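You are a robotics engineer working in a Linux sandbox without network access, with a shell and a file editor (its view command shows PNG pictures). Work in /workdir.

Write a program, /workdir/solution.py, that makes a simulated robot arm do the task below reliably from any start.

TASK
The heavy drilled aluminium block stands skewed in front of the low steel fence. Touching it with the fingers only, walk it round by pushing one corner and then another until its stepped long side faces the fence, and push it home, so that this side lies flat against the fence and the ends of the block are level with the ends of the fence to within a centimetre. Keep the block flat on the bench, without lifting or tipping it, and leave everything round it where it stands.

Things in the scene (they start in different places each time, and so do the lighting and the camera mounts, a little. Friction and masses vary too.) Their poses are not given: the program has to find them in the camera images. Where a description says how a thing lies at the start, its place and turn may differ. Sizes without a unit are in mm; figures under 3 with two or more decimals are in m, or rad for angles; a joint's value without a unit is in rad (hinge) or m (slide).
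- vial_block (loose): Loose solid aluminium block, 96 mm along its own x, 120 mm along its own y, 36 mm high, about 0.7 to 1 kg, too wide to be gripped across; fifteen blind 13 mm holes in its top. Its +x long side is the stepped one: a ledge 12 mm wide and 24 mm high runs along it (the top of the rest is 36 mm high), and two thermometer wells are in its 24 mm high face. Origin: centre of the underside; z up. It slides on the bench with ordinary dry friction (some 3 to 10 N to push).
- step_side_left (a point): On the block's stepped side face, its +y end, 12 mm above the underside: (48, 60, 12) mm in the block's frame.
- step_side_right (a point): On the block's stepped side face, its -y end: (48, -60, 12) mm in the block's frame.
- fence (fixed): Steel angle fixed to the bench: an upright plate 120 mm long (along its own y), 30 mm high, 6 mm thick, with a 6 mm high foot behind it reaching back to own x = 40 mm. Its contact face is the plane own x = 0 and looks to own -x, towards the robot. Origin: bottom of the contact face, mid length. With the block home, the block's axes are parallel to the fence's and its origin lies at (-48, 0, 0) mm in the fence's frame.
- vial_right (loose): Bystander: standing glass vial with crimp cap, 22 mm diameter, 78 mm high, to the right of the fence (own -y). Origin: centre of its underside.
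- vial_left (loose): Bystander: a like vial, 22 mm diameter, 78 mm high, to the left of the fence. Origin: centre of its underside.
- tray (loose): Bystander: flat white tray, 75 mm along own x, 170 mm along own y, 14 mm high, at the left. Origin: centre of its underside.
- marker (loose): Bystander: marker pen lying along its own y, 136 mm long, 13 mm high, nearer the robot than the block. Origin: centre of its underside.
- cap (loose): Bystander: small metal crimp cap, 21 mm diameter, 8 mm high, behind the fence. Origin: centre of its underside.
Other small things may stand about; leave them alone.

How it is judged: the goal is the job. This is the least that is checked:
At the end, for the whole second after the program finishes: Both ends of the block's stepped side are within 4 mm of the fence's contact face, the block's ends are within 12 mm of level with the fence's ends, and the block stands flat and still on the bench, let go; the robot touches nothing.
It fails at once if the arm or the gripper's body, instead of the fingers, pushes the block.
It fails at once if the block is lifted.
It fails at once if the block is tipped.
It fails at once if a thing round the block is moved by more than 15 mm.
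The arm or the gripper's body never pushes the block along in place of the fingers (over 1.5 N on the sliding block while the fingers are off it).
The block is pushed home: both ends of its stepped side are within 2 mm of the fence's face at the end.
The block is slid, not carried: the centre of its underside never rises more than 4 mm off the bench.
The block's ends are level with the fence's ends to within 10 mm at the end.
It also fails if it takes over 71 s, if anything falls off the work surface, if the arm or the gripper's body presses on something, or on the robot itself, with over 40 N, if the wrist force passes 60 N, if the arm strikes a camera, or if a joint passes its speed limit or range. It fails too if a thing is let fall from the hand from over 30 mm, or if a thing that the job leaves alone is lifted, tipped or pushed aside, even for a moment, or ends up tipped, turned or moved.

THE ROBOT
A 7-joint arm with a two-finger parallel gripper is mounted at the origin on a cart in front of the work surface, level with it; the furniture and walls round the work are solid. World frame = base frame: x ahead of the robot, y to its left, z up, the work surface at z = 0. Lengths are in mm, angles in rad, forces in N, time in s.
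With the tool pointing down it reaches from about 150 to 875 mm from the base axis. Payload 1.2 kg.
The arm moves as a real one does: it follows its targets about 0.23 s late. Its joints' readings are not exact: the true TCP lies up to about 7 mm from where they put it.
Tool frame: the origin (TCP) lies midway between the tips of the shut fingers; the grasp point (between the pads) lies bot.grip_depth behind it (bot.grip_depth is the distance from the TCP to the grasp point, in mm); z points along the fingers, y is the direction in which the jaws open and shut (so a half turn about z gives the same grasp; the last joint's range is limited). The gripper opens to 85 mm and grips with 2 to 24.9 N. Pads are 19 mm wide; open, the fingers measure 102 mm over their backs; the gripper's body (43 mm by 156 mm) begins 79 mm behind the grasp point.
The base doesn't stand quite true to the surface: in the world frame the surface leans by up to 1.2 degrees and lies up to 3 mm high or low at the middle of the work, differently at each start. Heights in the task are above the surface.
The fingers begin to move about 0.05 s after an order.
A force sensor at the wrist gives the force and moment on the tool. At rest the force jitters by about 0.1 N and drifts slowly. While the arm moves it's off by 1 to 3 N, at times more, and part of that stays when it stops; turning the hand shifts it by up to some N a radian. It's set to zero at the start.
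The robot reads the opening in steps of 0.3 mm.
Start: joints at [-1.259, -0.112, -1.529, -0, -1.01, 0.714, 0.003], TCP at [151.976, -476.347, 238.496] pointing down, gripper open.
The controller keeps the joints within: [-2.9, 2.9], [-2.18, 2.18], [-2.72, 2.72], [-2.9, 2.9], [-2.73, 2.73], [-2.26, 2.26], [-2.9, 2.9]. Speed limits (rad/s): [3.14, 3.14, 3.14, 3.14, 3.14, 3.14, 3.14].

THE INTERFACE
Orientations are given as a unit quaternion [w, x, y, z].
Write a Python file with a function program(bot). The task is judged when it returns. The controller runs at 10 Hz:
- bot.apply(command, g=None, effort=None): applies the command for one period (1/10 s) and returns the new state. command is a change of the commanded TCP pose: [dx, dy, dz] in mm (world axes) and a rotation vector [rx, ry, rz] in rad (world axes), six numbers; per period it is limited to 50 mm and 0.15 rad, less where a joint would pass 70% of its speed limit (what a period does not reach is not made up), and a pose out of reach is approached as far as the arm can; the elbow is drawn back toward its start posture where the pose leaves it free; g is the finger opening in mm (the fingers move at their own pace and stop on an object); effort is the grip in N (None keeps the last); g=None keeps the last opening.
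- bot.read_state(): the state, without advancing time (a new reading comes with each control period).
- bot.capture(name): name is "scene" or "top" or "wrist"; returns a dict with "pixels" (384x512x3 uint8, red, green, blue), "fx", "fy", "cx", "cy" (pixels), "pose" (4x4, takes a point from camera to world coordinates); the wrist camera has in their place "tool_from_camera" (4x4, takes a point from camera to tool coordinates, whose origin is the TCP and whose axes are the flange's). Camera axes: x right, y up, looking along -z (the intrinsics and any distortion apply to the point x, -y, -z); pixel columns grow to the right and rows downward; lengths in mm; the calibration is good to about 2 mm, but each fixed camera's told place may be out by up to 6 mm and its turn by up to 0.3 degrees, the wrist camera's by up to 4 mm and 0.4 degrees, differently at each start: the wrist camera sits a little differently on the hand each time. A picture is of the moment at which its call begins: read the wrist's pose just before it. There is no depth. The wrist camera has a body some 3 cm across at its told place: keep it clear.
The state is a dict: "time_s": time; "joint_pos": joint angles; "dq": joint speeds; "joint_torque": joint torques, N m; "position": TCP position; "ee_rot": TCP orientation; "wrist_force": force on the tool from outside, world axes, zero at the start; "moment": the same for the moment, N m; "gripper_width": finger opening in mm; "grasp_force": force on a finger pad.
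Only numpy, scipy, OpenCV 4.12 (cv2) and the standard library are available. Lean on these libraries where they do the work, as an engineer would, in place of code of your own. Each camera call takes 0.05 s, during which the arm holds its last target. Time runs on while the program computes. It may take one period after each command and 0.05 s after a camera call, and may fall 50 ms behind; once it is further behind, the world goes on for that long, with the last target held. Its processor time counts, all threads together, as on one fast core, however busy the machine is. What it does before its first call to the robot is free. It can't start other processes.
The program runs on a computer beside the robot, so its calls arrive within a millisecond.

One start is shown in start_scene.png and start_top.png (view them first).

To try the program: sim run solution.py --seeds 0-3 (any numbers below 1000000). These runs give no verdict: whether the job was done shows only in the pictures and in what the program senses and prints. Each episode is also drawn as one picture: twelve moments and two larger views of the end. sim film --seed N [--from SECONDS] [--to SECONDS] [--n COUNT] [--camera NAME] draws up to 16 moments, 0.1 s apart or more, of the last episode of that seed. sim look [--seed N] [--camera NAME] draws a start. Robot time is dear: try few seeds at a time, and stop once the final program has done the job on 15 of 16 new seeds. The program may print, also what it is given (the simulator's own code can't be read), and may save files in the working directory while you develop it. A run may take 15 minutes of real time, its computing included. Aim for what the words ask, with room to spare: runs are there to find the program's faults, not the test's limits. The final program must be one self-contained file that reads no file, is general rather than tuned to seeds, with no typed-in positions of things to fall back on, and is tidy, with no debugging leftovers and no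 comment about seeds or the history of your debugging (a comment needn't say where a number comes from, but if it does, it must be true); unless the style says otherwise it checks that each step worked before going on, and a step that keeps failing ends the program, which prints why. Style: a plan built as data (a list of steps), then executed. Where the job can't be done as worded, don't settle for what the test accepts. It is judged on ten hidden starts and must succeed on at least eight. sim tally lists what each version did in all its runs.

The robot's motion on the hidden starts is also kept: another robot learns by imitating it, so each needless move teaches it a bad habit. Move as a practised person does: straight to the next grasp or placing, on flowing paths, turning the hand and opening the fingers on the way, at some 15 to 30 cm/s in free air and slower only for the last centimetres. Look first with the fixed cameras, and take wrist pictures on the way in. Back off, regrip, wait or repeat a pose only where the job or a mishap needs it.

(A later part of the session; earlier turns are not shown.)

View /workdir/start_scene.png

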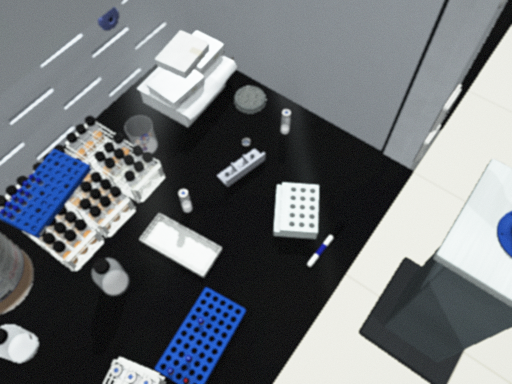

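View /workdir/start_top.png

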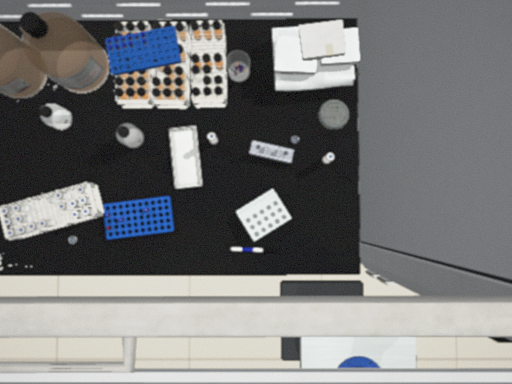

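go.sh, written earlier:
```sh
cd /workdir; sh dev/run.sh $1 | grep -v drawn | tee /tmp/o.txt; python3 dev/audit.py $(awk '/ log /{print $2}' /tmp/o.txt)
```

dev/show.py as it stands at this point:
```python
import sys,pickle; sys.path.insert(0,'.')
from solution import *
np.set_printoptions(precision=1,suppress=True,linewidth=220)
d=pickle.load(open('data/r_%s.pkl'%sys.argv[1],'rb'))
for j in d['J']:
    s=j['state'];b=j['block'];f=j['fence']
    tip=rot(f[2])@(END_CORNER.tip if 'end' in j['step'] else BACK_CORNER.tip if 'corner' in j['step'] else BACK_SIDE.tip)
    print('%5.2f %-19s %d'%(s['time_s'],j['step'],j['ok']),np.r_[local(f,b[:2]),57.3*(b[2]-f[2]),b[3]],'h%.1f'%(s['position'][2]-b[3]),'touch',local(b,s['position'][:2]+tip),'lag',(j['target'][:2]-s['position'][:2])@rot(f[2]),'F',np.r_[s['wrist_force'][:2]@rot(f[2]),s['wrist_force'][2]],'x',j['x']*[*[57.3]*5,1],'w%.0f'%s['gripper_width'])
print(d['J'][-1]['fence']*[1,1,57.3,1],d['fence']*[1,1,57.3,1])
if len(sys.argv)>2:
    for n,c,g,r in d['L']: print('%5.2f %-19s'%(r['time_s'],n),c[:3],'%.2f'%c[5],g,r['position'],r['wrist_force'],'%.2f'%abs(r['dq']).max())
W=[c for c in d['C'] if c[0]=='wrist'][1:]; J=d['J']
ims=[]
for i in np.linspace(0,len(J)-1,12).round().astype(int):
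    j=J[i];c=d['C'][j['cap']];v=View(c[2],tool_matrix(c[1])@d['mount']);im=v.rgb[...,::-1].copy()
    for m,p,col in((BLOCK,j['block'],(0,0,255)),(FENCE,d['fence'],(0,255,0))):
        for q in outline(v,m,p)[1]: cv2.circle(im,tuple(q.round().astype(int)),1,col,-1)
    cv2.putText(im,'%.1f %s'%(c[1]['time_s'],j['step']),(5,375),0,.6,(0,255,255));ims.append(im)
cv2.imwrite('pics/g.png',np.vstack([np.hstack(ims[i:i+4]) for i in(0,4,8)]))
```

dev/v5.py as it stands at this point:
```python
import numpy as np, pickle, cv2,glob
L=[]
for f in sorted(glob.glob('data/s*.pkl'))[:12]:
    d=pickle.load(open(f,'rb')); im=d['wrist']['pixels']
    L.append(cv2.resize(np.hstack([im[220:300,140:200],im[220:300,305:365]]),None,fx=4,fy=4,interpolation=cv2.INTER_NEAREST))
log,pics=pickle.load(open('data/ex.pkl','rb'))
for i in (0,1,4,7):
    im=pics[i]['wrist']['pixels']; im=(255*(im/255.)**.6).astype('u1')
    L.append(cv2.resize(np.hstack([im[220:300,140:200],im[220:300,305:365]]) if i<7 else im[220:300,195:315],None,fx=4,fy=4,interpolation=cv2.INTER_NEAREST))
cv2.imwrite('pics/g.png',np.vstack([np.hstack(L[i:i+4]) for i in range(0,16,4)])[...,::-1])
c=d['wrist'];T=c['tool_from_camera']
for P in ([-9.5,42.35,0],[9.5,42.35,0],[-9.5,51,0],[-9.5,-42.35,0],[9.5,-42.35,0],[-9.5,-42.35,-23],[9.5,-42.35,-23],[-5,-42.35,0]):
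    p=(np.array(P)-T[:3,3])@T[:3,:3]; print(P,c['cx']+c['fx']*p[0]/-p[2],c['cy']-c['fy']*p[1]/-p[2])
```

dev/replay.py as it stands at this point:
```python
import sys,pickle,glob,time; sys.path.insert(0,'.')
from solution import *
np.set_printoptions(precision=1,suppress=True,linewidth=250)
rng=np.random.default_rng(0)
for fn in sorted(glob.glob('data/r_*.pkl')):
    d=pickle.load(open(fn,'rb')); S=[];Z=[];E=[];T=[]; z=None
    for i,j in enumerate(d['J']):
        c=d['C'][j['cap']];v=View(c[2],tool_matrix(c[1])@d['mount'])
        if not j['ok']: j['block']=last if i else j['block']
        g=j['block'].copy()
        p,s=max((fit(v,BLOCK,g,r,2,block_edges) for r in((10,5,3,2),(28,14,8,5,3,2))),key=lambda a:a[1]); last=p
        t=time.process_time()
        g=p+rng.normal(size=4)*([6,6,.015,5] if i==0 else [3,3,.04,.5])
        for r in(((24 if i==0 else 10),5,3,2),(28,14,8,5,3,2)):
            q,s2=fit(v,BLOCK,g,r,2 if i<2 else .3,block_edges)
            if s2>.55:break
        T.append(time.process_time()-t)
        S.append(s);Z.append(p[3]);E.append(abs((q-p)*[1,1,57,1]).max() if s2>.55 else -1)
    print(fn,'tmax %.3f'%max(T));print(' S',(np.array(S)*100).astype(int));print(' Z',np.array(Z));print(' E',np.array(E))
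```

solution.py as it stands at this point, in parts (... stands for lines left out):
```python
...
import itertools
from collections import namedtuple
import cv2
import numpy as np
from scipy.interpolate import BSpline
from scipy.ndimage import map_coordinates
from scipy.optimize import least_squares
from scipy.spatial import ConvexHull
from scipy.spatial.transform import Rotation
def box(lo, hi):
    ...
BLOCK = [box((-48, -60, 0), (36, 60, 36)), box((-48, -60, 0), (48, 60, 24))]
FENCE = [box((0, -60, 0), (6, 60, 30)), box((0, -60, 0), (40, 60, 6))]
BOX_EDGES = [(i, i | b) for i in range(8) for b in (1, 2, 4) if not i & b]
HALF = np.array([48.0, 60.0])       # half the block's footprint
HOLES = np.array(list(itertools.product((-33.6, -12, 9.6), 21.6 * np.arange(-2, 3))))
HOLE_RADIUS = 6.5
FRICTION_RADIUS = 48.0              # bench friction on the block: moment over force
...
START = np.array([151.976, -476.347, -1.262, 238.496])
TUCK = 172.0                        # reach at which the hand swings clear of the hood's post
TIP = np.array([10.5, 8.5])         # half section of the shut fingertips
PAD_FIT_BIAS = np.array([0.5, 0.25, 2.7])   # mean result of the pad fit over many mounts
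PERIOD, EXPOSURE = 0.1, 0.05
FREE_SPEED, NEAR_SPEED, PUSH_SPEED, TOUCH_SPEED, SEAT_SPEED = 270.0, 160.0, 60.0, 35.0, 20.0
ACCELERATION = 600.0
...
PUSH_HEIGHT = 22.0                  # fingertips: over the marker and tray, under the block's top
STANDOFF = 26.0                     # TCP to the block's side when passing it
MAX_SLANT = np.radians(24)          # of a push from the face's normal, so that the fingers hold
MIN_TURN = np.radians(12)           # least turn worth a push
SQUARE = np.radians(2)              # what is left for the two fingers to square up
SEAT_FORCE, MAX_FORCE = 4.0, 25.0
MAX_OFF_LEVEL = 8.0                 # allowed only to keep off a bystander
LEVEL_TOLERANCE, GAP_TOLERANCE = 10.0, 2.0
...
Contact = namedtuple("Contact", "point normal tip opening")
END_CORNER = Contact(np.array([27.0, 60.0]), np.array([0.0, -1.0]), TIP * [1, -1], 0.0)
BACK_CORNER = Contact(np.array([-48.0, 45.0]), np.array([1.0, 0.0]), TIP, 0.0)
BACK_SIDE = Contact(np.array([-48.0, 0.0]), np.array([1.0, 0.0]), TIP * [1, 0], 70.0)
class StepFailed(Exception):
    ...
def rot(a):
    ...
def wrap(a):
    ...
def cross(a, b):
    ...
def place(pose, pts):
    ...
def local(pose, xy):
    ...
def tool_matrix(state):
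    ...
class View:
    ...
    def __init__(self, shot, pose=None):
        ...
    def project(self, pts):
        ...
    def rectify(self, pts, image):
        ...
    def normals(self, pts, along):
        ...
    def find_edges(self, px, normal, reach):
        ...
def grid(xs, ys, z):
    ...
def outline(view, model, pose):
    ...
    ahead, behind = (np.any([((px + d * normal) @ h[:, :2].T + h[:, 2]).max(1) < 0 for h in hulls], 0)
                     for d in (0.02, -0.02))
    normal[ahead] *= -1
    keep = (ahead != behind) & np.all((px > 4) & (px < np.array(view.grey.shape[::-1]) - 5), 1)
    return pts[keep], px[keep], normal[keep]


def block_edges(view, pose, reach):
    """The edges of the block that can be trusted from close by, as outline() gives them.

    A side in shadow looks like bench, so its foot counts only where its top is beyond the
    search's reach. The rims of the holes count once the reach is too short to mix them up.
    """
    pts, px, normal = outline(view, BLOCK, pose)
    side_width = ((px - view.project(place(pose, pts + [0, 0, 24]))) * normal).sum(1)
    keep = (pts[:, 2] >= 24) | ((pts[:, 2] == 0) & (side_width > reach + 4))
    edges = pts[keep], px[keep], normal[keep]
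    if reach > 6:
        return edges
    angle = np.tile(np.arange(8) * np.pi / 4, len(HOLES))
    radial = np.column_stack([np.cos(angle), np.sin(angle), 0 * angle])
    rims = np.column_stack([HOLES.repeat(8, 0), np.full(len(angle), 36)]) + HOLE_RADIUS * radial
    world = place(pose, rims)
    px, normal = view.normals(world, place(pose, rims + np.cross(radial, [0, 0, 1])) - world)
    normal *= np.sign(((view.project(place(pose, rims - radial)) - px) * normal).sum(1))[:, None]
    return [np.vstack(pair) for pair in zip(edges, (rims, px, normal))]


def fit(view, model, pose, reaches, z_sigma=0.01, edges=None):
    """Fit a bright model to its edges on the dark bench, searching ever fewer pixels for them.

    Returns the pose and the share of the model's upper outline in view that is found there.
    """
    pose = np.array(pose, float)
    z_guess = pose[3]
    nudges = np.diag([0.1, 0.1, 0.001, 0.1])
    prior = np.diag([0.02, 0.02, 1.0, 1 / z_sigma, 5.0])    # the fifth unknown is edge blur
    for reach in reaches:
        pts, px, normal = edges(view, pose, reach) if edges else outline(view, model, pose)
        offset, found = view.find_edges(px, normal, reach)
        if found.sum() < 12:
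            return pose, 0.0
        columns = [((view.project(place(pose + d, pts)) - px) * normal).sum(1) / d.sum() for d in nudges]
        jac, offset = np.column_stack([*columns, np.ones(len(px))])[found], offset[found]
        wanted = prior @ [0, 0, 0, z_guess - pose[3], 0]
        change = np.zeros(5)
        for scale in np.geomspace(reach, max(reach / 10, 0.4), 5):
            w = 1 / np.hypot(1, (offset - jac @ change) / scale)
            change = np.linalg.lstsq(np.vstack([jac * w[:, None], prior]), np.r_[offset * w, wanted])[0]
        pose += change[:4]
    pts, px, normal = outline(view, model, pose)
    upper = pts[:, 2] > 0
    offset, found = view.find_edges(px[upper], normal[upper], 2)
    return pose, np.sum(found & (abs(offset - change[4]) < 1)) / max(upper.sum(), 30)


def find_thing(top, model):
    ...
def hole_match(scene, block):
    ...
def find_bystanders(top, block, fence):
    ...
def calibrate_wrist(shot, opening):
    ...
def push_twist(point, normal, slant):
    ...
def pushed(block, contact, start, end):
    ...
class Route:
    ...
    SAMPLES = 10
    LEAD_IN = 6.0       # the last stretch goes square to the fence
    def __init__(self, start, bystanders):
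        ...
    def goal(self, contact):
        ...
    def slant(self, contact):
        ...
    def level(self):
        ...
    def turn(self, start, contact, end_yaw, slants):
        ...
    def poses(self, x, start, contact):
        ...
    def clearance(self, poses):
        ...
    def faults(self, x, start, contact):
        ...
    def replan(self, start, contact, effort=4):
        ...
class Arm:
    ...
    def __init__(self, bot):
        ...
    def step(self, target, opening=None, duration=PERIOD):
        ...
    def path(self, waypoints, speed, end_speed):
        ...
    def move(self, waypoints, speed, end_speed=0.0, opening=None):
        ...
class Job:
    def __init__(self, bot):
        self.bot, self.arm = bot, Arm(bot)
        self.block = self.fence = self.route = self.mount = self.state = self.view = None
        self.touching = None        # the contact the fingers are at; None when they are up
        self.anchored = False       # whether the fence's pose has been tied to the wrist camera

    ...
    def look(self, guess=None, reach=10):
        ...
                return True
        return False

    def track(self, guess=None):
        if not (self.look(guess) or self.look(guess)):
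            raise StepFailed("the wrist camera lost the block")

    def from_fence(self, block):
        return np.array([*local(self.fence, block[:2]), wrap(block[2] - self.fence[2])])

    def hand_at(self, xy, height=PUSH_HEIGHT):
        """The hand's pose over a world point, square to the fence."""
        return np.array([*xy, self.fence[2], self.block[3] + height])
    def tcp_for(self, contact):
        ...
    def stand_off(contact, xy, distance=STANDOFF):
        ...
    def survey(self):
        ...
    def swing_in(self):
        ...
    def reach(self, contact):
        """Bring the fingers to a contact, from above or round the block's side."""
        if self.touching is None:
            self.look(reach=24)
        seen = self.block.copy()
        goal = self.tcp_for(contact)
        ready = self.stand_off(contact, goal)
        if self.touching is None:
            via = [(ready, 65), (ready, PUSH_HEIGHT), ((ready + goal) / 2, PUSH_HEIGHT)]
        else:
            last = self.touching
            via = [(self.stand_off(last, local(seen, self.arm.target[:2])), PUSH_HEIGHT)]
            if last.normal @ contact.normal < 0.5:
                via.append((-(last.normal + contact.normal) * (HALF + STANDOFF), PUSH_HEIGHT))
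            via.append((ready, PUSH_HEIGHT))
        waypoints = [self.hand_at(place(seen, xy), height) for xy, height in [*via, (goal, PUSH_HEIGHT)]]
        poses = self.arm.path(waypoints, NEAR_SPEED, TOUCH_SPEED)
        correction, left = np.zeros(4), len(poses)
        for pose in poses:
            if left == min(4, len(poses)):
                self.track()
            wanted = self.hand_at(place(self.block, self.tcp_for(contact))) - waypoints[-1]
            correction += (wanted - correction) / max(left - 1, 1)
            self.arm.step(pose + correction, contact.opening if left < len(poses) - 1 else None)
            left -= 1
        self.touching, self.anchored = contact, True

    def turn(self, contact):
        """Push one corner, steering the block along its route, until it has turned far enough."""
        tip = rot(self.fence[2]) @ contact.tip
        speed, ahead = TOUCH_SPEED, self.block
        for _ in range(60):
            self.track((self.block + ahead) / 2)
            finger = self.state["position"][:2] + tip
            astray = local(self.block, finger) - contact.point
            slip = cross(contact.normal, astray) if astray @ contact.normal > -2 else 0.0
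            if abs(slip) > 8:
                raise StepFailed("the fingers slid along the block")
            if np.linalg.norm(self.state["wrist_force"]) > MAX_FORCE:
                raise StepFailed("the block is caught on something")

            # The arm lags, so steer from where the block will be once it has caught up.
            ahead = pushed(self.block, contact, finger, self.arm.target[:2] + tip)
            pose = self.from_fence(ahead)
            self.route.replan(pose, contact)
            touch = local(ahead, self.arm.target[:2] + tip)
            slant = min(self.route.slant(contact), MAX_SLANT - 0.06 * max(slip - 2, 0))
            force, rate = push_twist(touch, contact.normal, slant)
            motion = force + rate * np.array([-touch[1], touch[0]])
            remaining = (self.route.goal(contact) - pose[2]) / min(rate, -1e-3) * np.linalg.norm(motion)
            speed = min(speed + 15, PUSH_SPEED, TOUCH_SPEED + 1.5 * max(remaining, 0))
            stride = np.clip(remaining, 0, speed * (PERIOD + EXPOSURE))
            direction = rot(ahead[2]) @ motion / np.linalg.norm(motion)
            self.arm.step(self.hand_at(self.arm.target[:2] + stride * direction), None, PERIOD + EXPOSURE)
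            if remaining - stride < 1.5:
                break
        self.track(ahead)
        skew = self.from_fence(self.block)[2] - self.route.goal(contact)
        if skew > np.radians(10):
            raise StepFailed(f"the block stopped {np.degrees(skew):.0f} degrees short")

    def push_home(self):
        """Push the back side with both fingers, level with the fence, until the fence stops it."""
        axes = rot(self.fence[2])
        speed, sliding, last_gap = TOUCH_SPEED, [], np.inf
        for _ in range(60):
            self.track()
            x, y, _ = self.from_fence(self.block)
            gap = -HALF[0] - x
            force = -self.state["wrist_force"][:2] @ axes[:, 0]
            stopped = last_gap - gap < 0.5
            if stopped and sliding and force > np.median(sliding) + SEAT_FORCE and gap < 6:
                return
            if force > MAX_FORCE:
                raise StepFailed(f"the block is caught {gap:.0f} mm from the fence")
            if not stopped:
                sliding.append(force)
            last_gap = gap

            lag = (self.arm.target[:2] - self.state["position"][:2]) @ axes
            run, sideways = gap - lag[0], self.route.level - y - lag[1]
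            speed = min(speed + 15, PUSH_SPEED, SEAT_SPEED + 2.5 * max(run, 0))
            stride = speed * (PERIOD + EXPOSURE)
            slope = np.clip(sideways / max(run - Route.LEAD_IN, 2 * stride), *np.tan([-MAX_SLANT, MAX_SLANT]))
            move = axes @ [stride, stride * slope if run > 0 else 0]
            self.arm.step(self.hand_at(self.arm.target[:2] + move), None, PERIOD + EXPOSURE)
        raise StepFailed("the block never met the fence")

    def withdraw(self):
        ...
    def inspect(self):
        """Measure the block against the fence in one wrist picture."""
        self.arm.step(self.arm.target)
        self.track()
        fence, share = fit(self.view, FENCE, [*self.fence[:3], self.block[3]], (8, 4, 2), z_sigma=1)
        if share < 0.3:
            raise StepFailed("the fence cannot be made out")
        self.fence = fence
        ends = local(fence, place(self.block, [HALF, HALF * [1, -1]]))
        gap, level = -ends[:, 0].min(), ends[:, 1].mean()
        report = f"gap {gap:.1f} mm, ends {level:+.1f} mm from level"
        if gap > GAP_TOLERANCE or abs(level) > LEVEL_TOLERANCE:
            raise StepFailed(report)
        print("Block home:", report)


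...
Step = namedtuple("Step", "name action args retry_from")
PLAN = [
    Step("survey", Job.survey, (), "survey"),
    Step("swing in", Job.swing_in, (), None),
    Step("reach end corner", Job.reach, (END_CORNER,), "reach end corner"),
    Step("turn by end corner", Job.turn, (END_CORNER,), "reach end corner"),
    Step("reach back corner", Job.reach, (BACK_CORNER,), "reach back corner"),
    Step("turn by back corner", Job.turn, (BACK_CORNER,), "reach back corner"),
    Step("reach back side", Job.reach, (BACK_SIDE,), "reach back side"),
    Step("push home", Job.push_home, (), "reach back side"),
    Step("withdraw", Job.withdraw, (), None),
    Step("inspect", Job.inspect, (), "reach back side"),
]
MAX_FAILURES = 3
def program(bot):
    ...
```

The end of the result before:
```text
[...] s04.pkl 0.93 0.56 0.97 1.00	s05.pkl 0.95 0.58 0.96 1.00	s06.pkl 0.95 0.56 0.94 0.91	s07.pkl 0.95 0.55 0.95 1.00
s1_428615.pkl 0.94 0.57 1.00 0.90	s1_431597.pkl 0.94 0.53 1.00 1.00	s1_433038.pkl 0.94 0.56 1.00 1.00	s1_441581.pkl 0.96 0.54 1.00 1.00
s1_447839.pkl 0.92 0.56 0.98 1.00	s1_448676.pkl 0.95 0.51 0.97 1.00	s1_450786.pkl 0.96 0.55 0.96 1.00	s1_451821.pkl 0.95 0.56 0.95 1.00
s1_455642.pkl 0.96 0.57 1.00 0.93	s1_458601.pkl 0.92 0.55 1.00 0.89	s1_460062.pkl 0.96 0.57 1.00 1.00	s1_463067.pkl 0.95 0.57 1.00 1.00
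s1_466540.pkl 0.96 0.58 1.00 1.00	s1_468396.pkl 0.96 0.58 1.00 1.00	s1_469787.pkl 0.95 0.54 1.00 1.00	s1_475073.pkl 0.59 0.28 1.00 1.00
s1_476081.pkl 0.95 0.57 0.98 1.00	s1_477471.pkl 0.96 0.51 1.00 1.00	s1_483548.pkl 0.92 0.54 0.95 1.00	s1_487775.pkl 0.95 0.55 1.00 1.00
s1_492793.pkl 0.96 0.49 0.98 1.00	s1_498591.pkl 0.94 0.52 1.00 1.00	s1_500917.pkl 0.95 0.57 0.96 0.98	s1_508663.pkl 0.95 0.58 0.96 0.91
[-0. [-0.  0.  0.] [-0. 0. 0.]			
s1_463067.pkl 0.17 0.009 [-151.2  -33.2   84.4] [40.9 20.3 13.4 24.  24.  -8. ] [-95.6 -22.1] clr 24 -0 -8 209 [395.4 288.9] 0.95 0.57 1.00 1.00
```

```bash
cd /workdir; cat > dev/fr.py <<'E'
import sys,pickle; sys.path.insert(0,'.')
from solution import *
ims=[]
for a in sys.argv[1:]:
    k,i=a.split(':'); d=pickle.load(open('data/r_%s.pkl'%k,'rb')); j=d['J'][int(i)]
    c=d['C'][j['cap']];v=View(c[2],tool_matrix(c[1])@d['mount'])
    p,s=fit(v,BLOCK,j['block'],(10,5,3,2),2,block_edges)
    im=cv2.resize(v.rgb[:300,:,::-1],None,fx=2,fy=2)
    pts,px,n=outline(v,BLOCK,p); o,f=v.find_edges(px,n,2)
    for P,q,oo,ff in zip(pts,px,o,f): cv2.circle(im,tuple((q*2+.5).round().astype(int)),2,(255,100,0) if P[2]==0 else (0,200,0) if ff and abs(oo)<1 else (0,0,255),-1)
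    cv2.putText(im,'%s %.2f n=%d'%(a,s,(pts[:,2]>0).sum()),(5,590),0,.8,(0,255,255));ims.append(im)
cv2.imwrite('pics/g.png',np.vstack([np.hstack(ims[i:i+2]) for i in range(0,len(ims),2)]))
E
python3 dev/fr.py 451821:0 451821:11 475073:0 475073:10 483548:6 475073:36
```

View /workdir/pics/g.png

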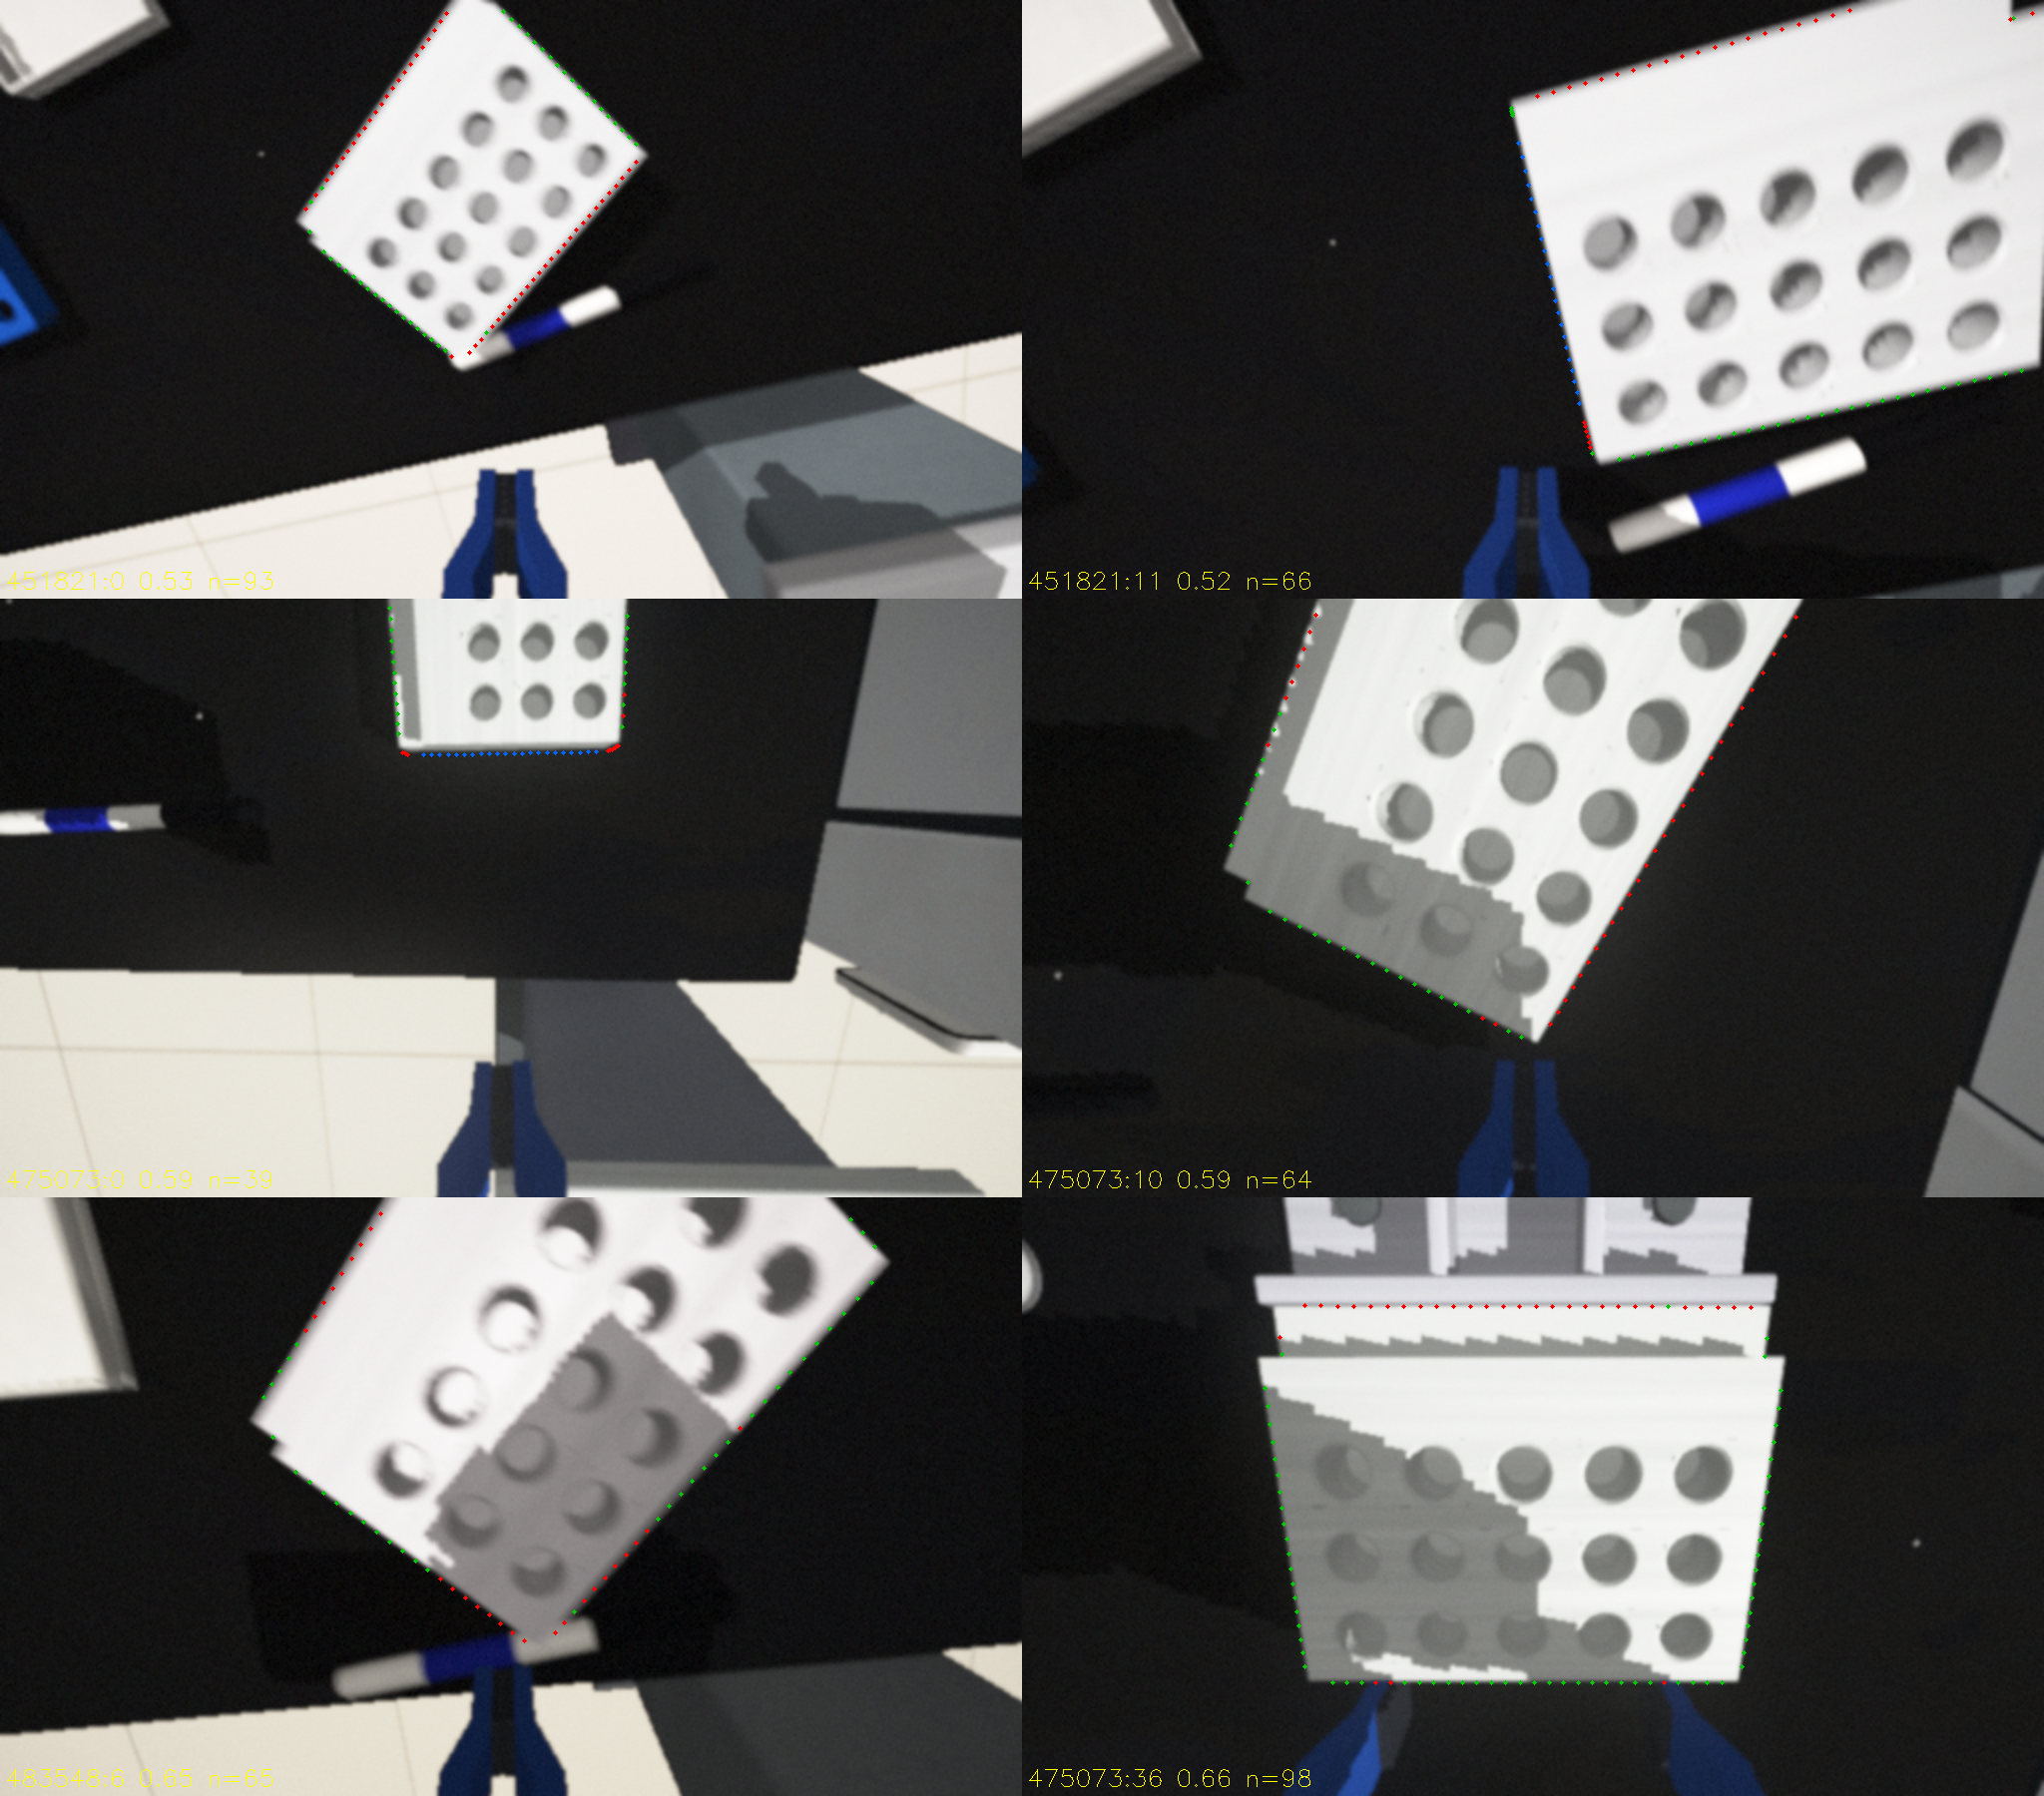

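```bash
cd /workdir; python3 - <<'E'
s=open('solution.py').read()
def rep(a,b):
    global s
    assert s.count(a)==1,a
    s=s.replace(a,b)
rep('''    upper = pts[:, 2] > 0
    offset, found = view.find_edges(px[upper], normal[upper], 2)
    return pose, np.sum(found & (abs(offset - change[4]) < 1)) / max(upper.sum(), 30)''','''    upper = np.isin(pts[:, 2], [corners[:, 2].max() for corners in model])
    offset, found = view.find_edges(px[upper], normal[upper], 3)
    return pose, np.sum(found & (abs(offset) < 2.2)) / max(upper.sum(), 25)''')
rep("self.touching, self.anchored = contact, True","self.touching = contact")
rep('''            self.track((self.block + ahead) / 2)
''','''            self.track((self.block + ahead) / 2)
            self.anchored = True
''')
rep("# whether the fence's pose has been tied to the wrist camera","# until the first push, the fence's pose is corrected with the block's")
open('solution.py','w').write(s)
E
OMP_NUM_THREADS=1 python3 dev/replay.py | grep -v '^ Z'; OMP_NUM_THREADS=1 python3 dev/t5.py | awk '{print $(NF-1),$NF}' | paste -s; sh dev/go.sh 4,12,13,16,22,31
```

View /workdir/pics/a.png

```text
data/r_441581.pkl tmax 0.014
 S [100 100 100 100 100 100 100 100 100 100 100 100 100 100 100 100 100 100 100 100 100 100 100 100 100 100 100 100  97  96 100 100 100 100 100 100 100]
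 E [0.1 0.  0.  0.2 0.2 0.1 0.2 0.  0.1 0.4 0.2 0.4 0.3 0.1 0.2 0.2 0.4 0.2 0.3 0.4 0.2 0.2 0.3 0.2 0.3 0.2 0.1 0.  0.1 0.2 0.3 0.  0.  0.2 0.2 0.1 0. ]
data/r_451821.pkl tmax 0.013
 S [ 83  97  95  95  95  95  96  96  91  87  85  68 100 100 100 100 100 100 100 100 100 100 100 100 100 100 100 100 100 100  87  87  79]
 E [0.3 0.  0.5 0.  0.3 0.  0.  0.1 0.1 0.3 0.4 1.  0.1 0.1 0.2 0.5 0.1 0.6 0.2 0.  0.3 0.2 0.2 0.1 0.5 0.  0.2 0.5 0.1 0.  0.3 0.  0.7]
data/r_463067.pkl tmax 0.012
 S [100 100 100 100  98 100 100 100 100 100 100 100 100 100 100 100 100 100 100 100]
 E [0.2 0.  0.2 0.1 0.2 1.  0.2 0.1 0.  0.1 0.1 0.  0.3 0.1 0.3 0.  0.  0.3 0.  0.2]
data/r_475073.pkl tmax 0.019
 S [ 96  98 100 100 100 100 100 100 100 100 100 100  98  97 100  98 100 100 100 100 100 100 100 100  98 100 100 100 100 100 100 100 100 100 100  73  72  70]
 E [0.4 0.  0.2 0.2 0.3 0.  0.3 0.1 0.  0.1 0.7 0.3 0.3 0.  0.1 0.1 0.1 0.3 0.3 0.2 0.5 0.  0.1 0.2 0.2 0.3 0.1 0.3 0.4 0.1 0.  0.1 0.  0.6 0.1 0.3 6.6 0.1]
data/r_483548.pkl tmax 0.012
 S [ 91  94  95  96  98  96  92  98  97  97  98 100 100 100 100 100 100  98  98 100 100 100 100 100 100 100 100 100 100 100 100 100 100 100 100  79]
 E [0.9 0.  0.1 0.1 0.1 0.  0.6 0.1 0.  0.1 0.  0.1 0.3 0.1 0.  0.2 0.1 0.  0.1 0.1 0.  0.  0.5 0.1 0.  0.2 0.3 0.2 0.4 0.  0.2 0.  0.1 0.3 0.1 0.1]
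data/r_485469.pkl tmax 0.012
 S [100 100 100 100 100 100 100 100 100 100 100 100 100 100 100  97 100 100 100 100  98  98 100 100 100 100 100 100 100 100 100 100  90]
 E [0.4 0.  0.3 0.  0.4 0.1 0.  0.1 0.5 0.1 0.4 0.1 0.2 0.1 0.6 0.3 0.1 0.2 0.1 0.1 0.2 0.5 0.4 0.1 0.2 0.2 0.1 0.  0.1 0.3 0.5 0.3 0.2]
data/r_498591.pkl tmax 0.012
 S [100 100 100 100 100 100 100 100 100 100 100 100 100 100 100 100  97  92 100 100 100 100 100 100 100 100 100 100 100 100 100 100 100 100 100 100 100  78]
 E [1.3 0.  0.  0.1 0.  0.  0.1 0.  0.2 0.  0.2 0.1 0.  0.  0.2 0.  0.1 0.3 0.2 0.2 0.  0.1 0.1 0.  0.  0.  0.1 0.  0.2 0.1 0.2 0.  0.  0.  0.  0.2 0.2 0.2]
1.00 1.00	1.00 1.00	1.00 1.00	1.00 1.00	1.00 1.00	1.00 1.00	1.00 1.00	1.00 1.00	1.00 1.00	1.00 1.00	1.00 1.00	1.00 1.00	1.00 1.00	1.00 1.00	1.00 1.00	0.99 1.00	1.00 1.00	1.00 1.00	1.00 1.00	1.00 1.00	1.00 1.00	1.00 1.00	1.00 1.00	1.00 1.00	1.00 1.00	1.00 1.00	0.97 1.00	1.00 1.00	1.00 1.00	1.00 1.00	1.00 1.00	1.00 1.00	0. 0.]
seed 4: ran (13.75 s)
  peaks (forces smoothed over 0.04 s; joint_speed as a share of its limit): {'wrist_N': 10.97, 'joint_speed': 0.48}
  printed:
    Block home: gap 0.0 mm, ends +1.1 mm from level
    log 502812
seed 12: ran (13.65 s)
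  peaks (forces smoothed over 0.04 s; joint_speed as a share of its limit): {'wrist_N': 10.87, 'joint_speed': 0.47}
  printed:
    Block home: gap 1.1 mm, ends -1.4 mm from level
    log 447839
seed 13: ran (13.85 s)
  peaks (forces smoothed over 0.04 s; joint_speed as a share of its limit): {'wrist_N': 10.91, 'joint_speed': 0.46}
  printed:
    Block home: gap 0.2 mm, ends +1.2 mm from level
    log 500917
seed 16: ran (14.5 s)
  peaks (forces smoothed over 0.04 s; joint_speed as a share of its limit): {'wrist_N': 11.53, 'joint_speed': 0.47}
  printed:
    Block home: gap 0.5 mm, ends -9.0 mm from level
    log 463067
seed 22: ran (13.9 s)
  peaks (forces smoothed over 0.04 s; joint_speed as a share of its limit): {'wrist_N': 9.59, 'joint_speed': 0.47}
  printed:
    Block home: gap 0.3 mm, ends +0.0 mm from level
    log 498591
seed 31: ran (21.7 s)
  peaks (forces smoothed over 0.04 s; joint_speed as a share of its limit): {'wrist_N': 11.58, 'joint_speed': 0.47}
  printed:
    Step 'inspect' failed: gap 5.5 mm, ends -1.3 mm from level
    Step 'inspect' failed: gap 5.6 mm, ends -1.6 mm from level
    Step 'inspect' failed: gap 5.6 mm, ends -1.3 mm from level
    Giving up.
    log 428615
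6 run
502812 T12.3 start [-150.7   -9.8   52.1] miss 0 |  [26.7 26.9] | [-141.3  -15.5   39.7] [47.1 48. ] | [-121.7   -2.4    3.3] [-2.3 -2.5] hmin 20.3 Ffree 2.5 dF [-1.  -0.2  0.4 -0.3]
447839 T12.2 start [-158.4  -17.5   48.3] miss 0 |  [29.7 29.7] | [-151.4  -23.9   39. ] [48.4 48.7] | [-133.   -10.3    3.2] [0.2 0.2] hmin 20.4 Ffree 2.1 dF [-0.8  1.6  0.   2.8]
500917 T12.4 start [-164.    30.6   43.2] miss 0 |  [27.8 28. ] | [-146.     3.1   15.1] [46.4 46.4] | [-139.4    6.     4.1] [-0.8 -1. ] hmin 20.5 Ffree 2.1 dF [ 0.3 -1.4 -0.2 -1. ]
463067 T13.1 start [-151.3  -33.3   84.3] miss 0 |  [26.2 28.8] | [-117.4  -41.5   41.9] [48.2 48.6] | [-101.5  -25.     2.7] [-1.3 -1.3] hmin 20.9 Ffree 1.9 dF [-1.3 -0.6 -0.2 -0.8]
498591 T12.4 start [-154.4   33.9   84. ] miss 0 |  [27.1 27. ] | [-97.9  -1.1  17.4] [47.7 47.8] | [-88.3   2.1   2.8] [-0.4 -0.4] hmin 20.6 Ffree 2.4 dF [ 0.3 -0.5  0.4 -0.6]
428615 T20.2 start [-159.5    8.1   75.6] miss 0 |  [28.2 28.5] | [-123.    -8.8   31.4] [46.4 46.2] | [-106.7    1.2    2.6] [-1.7 -0.8] hmin 20.5 Ffree 2.5 dF [-0.1 -0.3 -0.   0. ]
```

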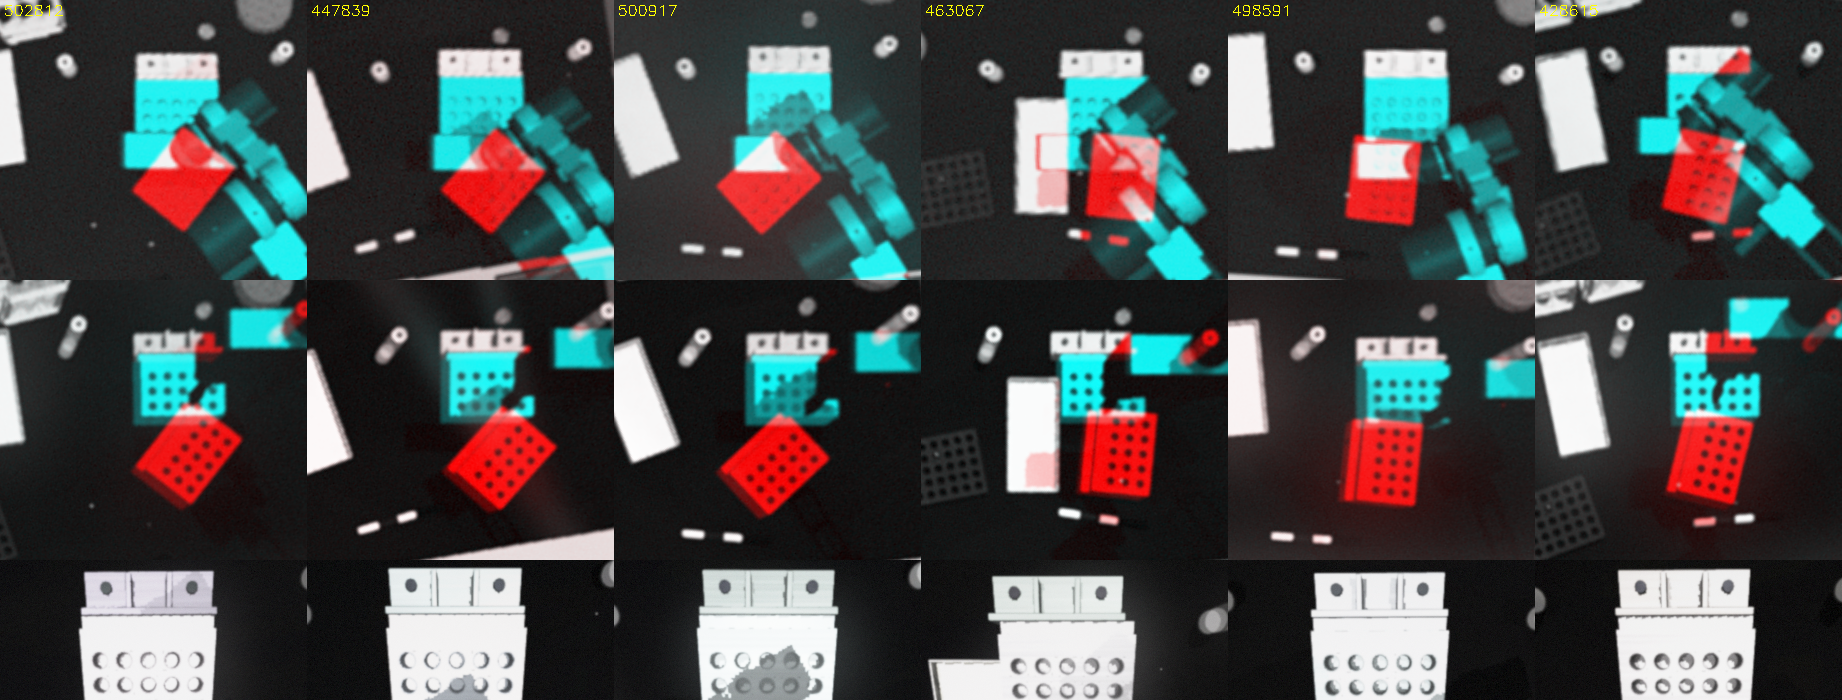

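```bash
cd /workdir; python3 - <<'E'
s=open('solution.py').read()
def rep(a,b):
    global s
    assert s.count(a)==1,a
    s=s.replace(a,b)
rep('''def block_edges(view, pose, reach):''','''def upper_outline(view, model, pose):
    """The part of the outline that lies on the model's top faces."""
    pts, px, normal = outline(view, model, pose)
    keep = np.isin(pts[:, 2], [corners[:, 2].max() for corners in model])
    return pts[keep], px[keep], normal[keep]


def fence_edges(view, pose, reach):
    """The edges of the fence that stay in view when the block is home."""
    return upper_outline(view, FENCE, pose)


def block_edges(view, pose, reach):''')
rep('''    pts, px, normal = outline(view, model, pose)
    upper = np.isin(pts[:, 2], [corners[:, 2].max() for corners in model])
    offset, found = view.find_edges(px[upper], normal[upper], 3)
    return pose, np.sum(found & (abs(offset) < 2.2)) / max(upper.sum(), 25)''','''    _, px, normal = upper_outline(view, model, pose)
    offset, found = view.find_edges(px, normal, 3)
    return pose, np.sum(found & (abs(offset) < 2.2)) / max(len(px), 25)''')
rep('''        fence, share = fit(self.view, FENCE, [*self.fence[:3], self.block[3]], (8, 4, 2), z_sigma=1)
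        if share < 0.3:''','''        fence, share = fit(self.view, FENCE, [*self.fence[:3], self.block[3]], (6, 3, 2), 0.1, fence_edges)
        if share < 0.5:''')
rep('''    def from_fence(self''','''    def fingertip(self, contact, tcp):
        return tcp[:2] + rot(self.fence[2]) @ contact.tip

    def track_push(self, contact):
        """Measure the block during a push. Returns where it will be once the lagging arm has caught up."""
        before, now = (self.fingertip(contact, s["position"]) for s in (self.state, self.bot.read_state()))
        self.track(pushed(self.block, contact, before, now))
        self.anchored = True
        return pushed(self.block, contact, now, self.fingertip(contact, self.arm.target))

    def from_fence(self''')
rep('''        tip = rot(self.fence[2]) @ contact.tip
        speed, ahead = TOUCH_SPEED, self.block
        for _ in range(60):
            self.track((self.block + ahead) / 2)
            self.anchored = True
            finger = self.state["position"][:2] + tip
            astray = local(self.block, finger) - contact.point
''','''        speed = TOUCH_SPEED
        for _ in range(60):
            ahead = self.track_push(contact)
            astray = local(self.block, self.fingertip(contact, self.state["position"])) - contact.point
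''')
rep('''            # The arm lags, so steer from where the block will be once it has caught up.
            ahead = pushed(self.block, contact, finger, self.arm.target[:2] + tip)
''','')
rep("local(ahead, self.arm.target[:2] + tip)","local(ahead, self.fingertip(contact, self.arm.target))")
rep('''        self.track(ahead)
        skew = self.from_fence(self.block)[2] - self.route.goal(contact)
        if skew > np.radians(10):''','''        self.block = self.track_push(contact)
        skew = self.from_fence(self.block)[2] - self.route.goal(contact)
        if skew > np.radians(6):''')
rep('''            self.track()
            x, y, _ =''','''            self.track_push(BACK_SIDE)
            x, y, _ =''')
open('solution.py','w').write(s)
E
cat > dev/insp.py <<'E'
import sys,pickle,glob; sys.path.insert(0,'.')
from solution import *
np.set_printoptions(precision=2,suppress=True,linewidth=250)
for fn in sorted(glob.glob('data/r_*.pkl')):
    d=pickle.load(open(fn,'rb')); j=[j for j in d['J'] if j['step']=='inspect'][0]
    c=d['C'][j['cap']];v=View(c[2],tool_matrix(c[1])@d['mount']); o=[]
    for zb,zs in((.3,.1),(2,.01),(2,.1),(2,1)):
        b=fit(v,BLOCK,[*j['block'][:3],d['J'][-2]['block'][3]],(10,5,3,2),zb,block_edges)[0]
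        f,s=fit(v,FENCE,[*j['fence'][:3],b[3]],(6,3,2),zs,fence_edges)
        e=local(f,place(b,[HALF,HALF*[1,-1]])); o+=[np.r_[-e[:,0],e[:,1].mean(),s]]
    print(fn[7:13],*o)
E
python3 dev/insp.py; sim film --seed 20 --from 1.8 --to 8.5 --n 12 --camera top
```

```text
428615 [ 1.64  1.09 -1.42  1.  ] [ 1.06  0.57 -1.38  1.  ] [ 1.06  0.57 -1.38  1.  ] [ 1.03  0.54 -1.37  1.  ]
441581 [ 2.04  1.29 -0.4   1.  ] [ 1.27  0.42 -0.37  1.  ] [ 1.27  0.42 -0.37  1.  ] [ 1.26  0.42 -0.37  1.  ]
447839 [ 1.2   1.12 -1.42  1.  ] [ 0.38  0.42 -1.46  1.  ] [ 0.38  0.42 -1.46  1.  ] [ 0.42  0.45 -1.44  1.  ]
451821 [0.91 1.25 2.41 1.  ] [0.23 0.54 2.24 1.  ] [0.23 0.54 2.24 1.  ] [0.23 0.54 2.24 1.  ]
463067 [ 0.33  0.26 -9.    1.  ] [-0.21 -0.22 -8.89  1.  ] [-0.2  -0.22 -8.89  1.  ] [-0.09 -0.1  -8.9   1.  ]
475073 [ 0.94  1.18 -1.49  1.  ] [ 0.56  0.79 -1.42  1.  ] [ 0.56  0.79 -1.42  1.  ] [ 0.56  0.78 -1.4   1.  ]
483548 [0.72 0.97 1.4  1.  ] [-0.12  0.11  1.25  1.  ] [-0.12  0.11  1.25  1.  ] [-0.03  0.19  1.24  1.  ]
485469 [ 0.85 -0.22  0.75  1.  ] [ 0.27 -0.64  0.66  1.  ] [ 0.27 -0.64  0.66  1.  ] [ 0.4  -0.53  0.67  1.  ]
498591 [0.15 0.42 0.03 1.  ] [-0.52 -0.45 -0.01  1.  ] [-0.52 -0.44 -0.01  1.  ] [-0.42 -0.35  0.01  1.  ]
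500917 [ 0.24 -0.09  1.19  1.  ] [-0.2  -0.55  1.25  1.  ] [-0.2  -0.54  1.25  1.  ] [-0.06 -0.41  1.26  1.  ]
502812 [-0.05 -0.01  1.06  1.  ] [-0.59 -0.53  1.02  1.  ] [-0.59 -0.53  1.02  1.  ] [-0.43 -0.38  1.03  1.  ]
picture: /workdir/pics/part_0_20.png
```

View /workdir/pics/part_0_20.png

```bash
cd /workdir; python3 - <<'E'
import pickle,numpy as np
np.set_printoptions(precision=2,suppress=True,linewidth=200)
d=pickle.load(open('data/r_475073.pkl','rb'))
for n,c,g,r in d['L'][15:75:2]: print('%.2f'%r['time_s'],n,r['position'].round(),r['joint_pos'][:1],r['joint_torque'][[0,3]])
print(min(r['position'][1] for n,c,g,r in d['L'] if r['position'][0]>250))
E
sim film --seed 20 --from 5.6 --to 6.8 --n 4 --camera scene
```

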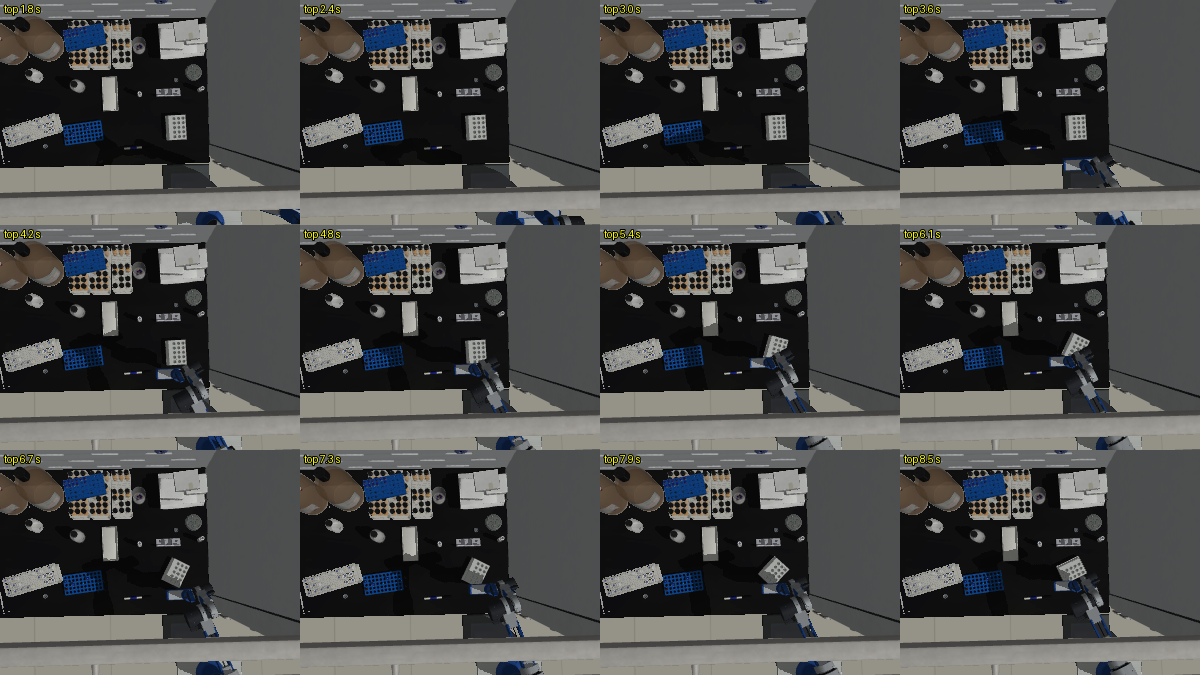

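```text
1.75 swing in [ 173. -175.  241.] [-0.78] [ 1.18 -0.23]
1.95 swing in [ 174. -121.  242.] [-0.6] [ 1.24 -0.21]
2.15 swing in [175. -69. 241.] [-0.37] [ 1.24 -0.19]
2.35 swing in [176. -18. 241.] [-0.09] [ 0.82 -0.17]
2.55 swing in [180.  32. 238.] [0.18] [ 0.25 -0.22]
2.75 swing in [193.  73. 231.] [0.37] [ 0.05 -0.29]
2.95 swing in [216. 105. 217.] [0.46] [ 0.28 -0.3 ]
3.15 swing in [250. 131. 192.] [0.49] [ 0.72 -0.3 ]
3.35 swing in [287. 151. 161.] [0.49] [-0.9 -0.3]
3.60 reach end corner [324. 165. 121.] [0.47] [-0.74 -0.31]
3.80 reach end corner [346. 173. 101.] [0.47] [-0.8  -0.23]
4.00 reach end corner [368. 183.  82.] [0.46] [ 0.83 -0.23]
4.25 reach end corner [386. 192.  56.] [0.47] [ 0.95 -0.32]
4.45 reach end corner [389. 194.  37.] [0.47] [-0.17 -0.47]
4.70 turn by end corner [394. 194.  27.] [0.46] [-0.38 -0.39]
5.00 turn by end corner [408. 203.  27.] [0.46] [ 0.74 -0.38]
5.30 turn by end corner [424. 214.  28.] [0.47] [ 0.75 -0.44]
5.60 turn by end corner [440. 222.  28.] [0.47] [-0.8  -0.51]
5.85 reach back corner [447. 225.  28.] [0.47] [ 0.71 -0.59]
6.05 reach back corner [443. 223.  29.] [0.47] [-0.55 -0.39]
6.25 reach back corner [422. 208.  29.] [0.46] [-2.39 -0.36]
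6.45 reach back corner [409. 180.  29.] [0.42] [-0.76 -0.34]
6.65 reach back corner [400. 151.  28.] [0.36] [-0.75 -0.15]
6.90 reach back corner [400. 128.  28.] [0.31] [-0.48  0.06]
7.10 reach back corner [411. 124.  27.] [0.3] [-0.28  0.12]
7.40 turn by back corner [423. 134.  28.] [0.31] [1.46 0.04]
7.70 turn by back corner [423. 151.  28.] [0.35] [1.3  0.23]
8.00 turn by back corner [426. 170.  28.] [0.38] [1.29 0.22]
8.30 turn by back corner [431. 187.  28.] [0.41] [ 1.02 -0.39]
8.60 turn by back corner [440. 202.  28.] [0.43] [ 1.01 -0.42]
123.83254704157822
picture: /workdir/pics/part_1_20.png
```

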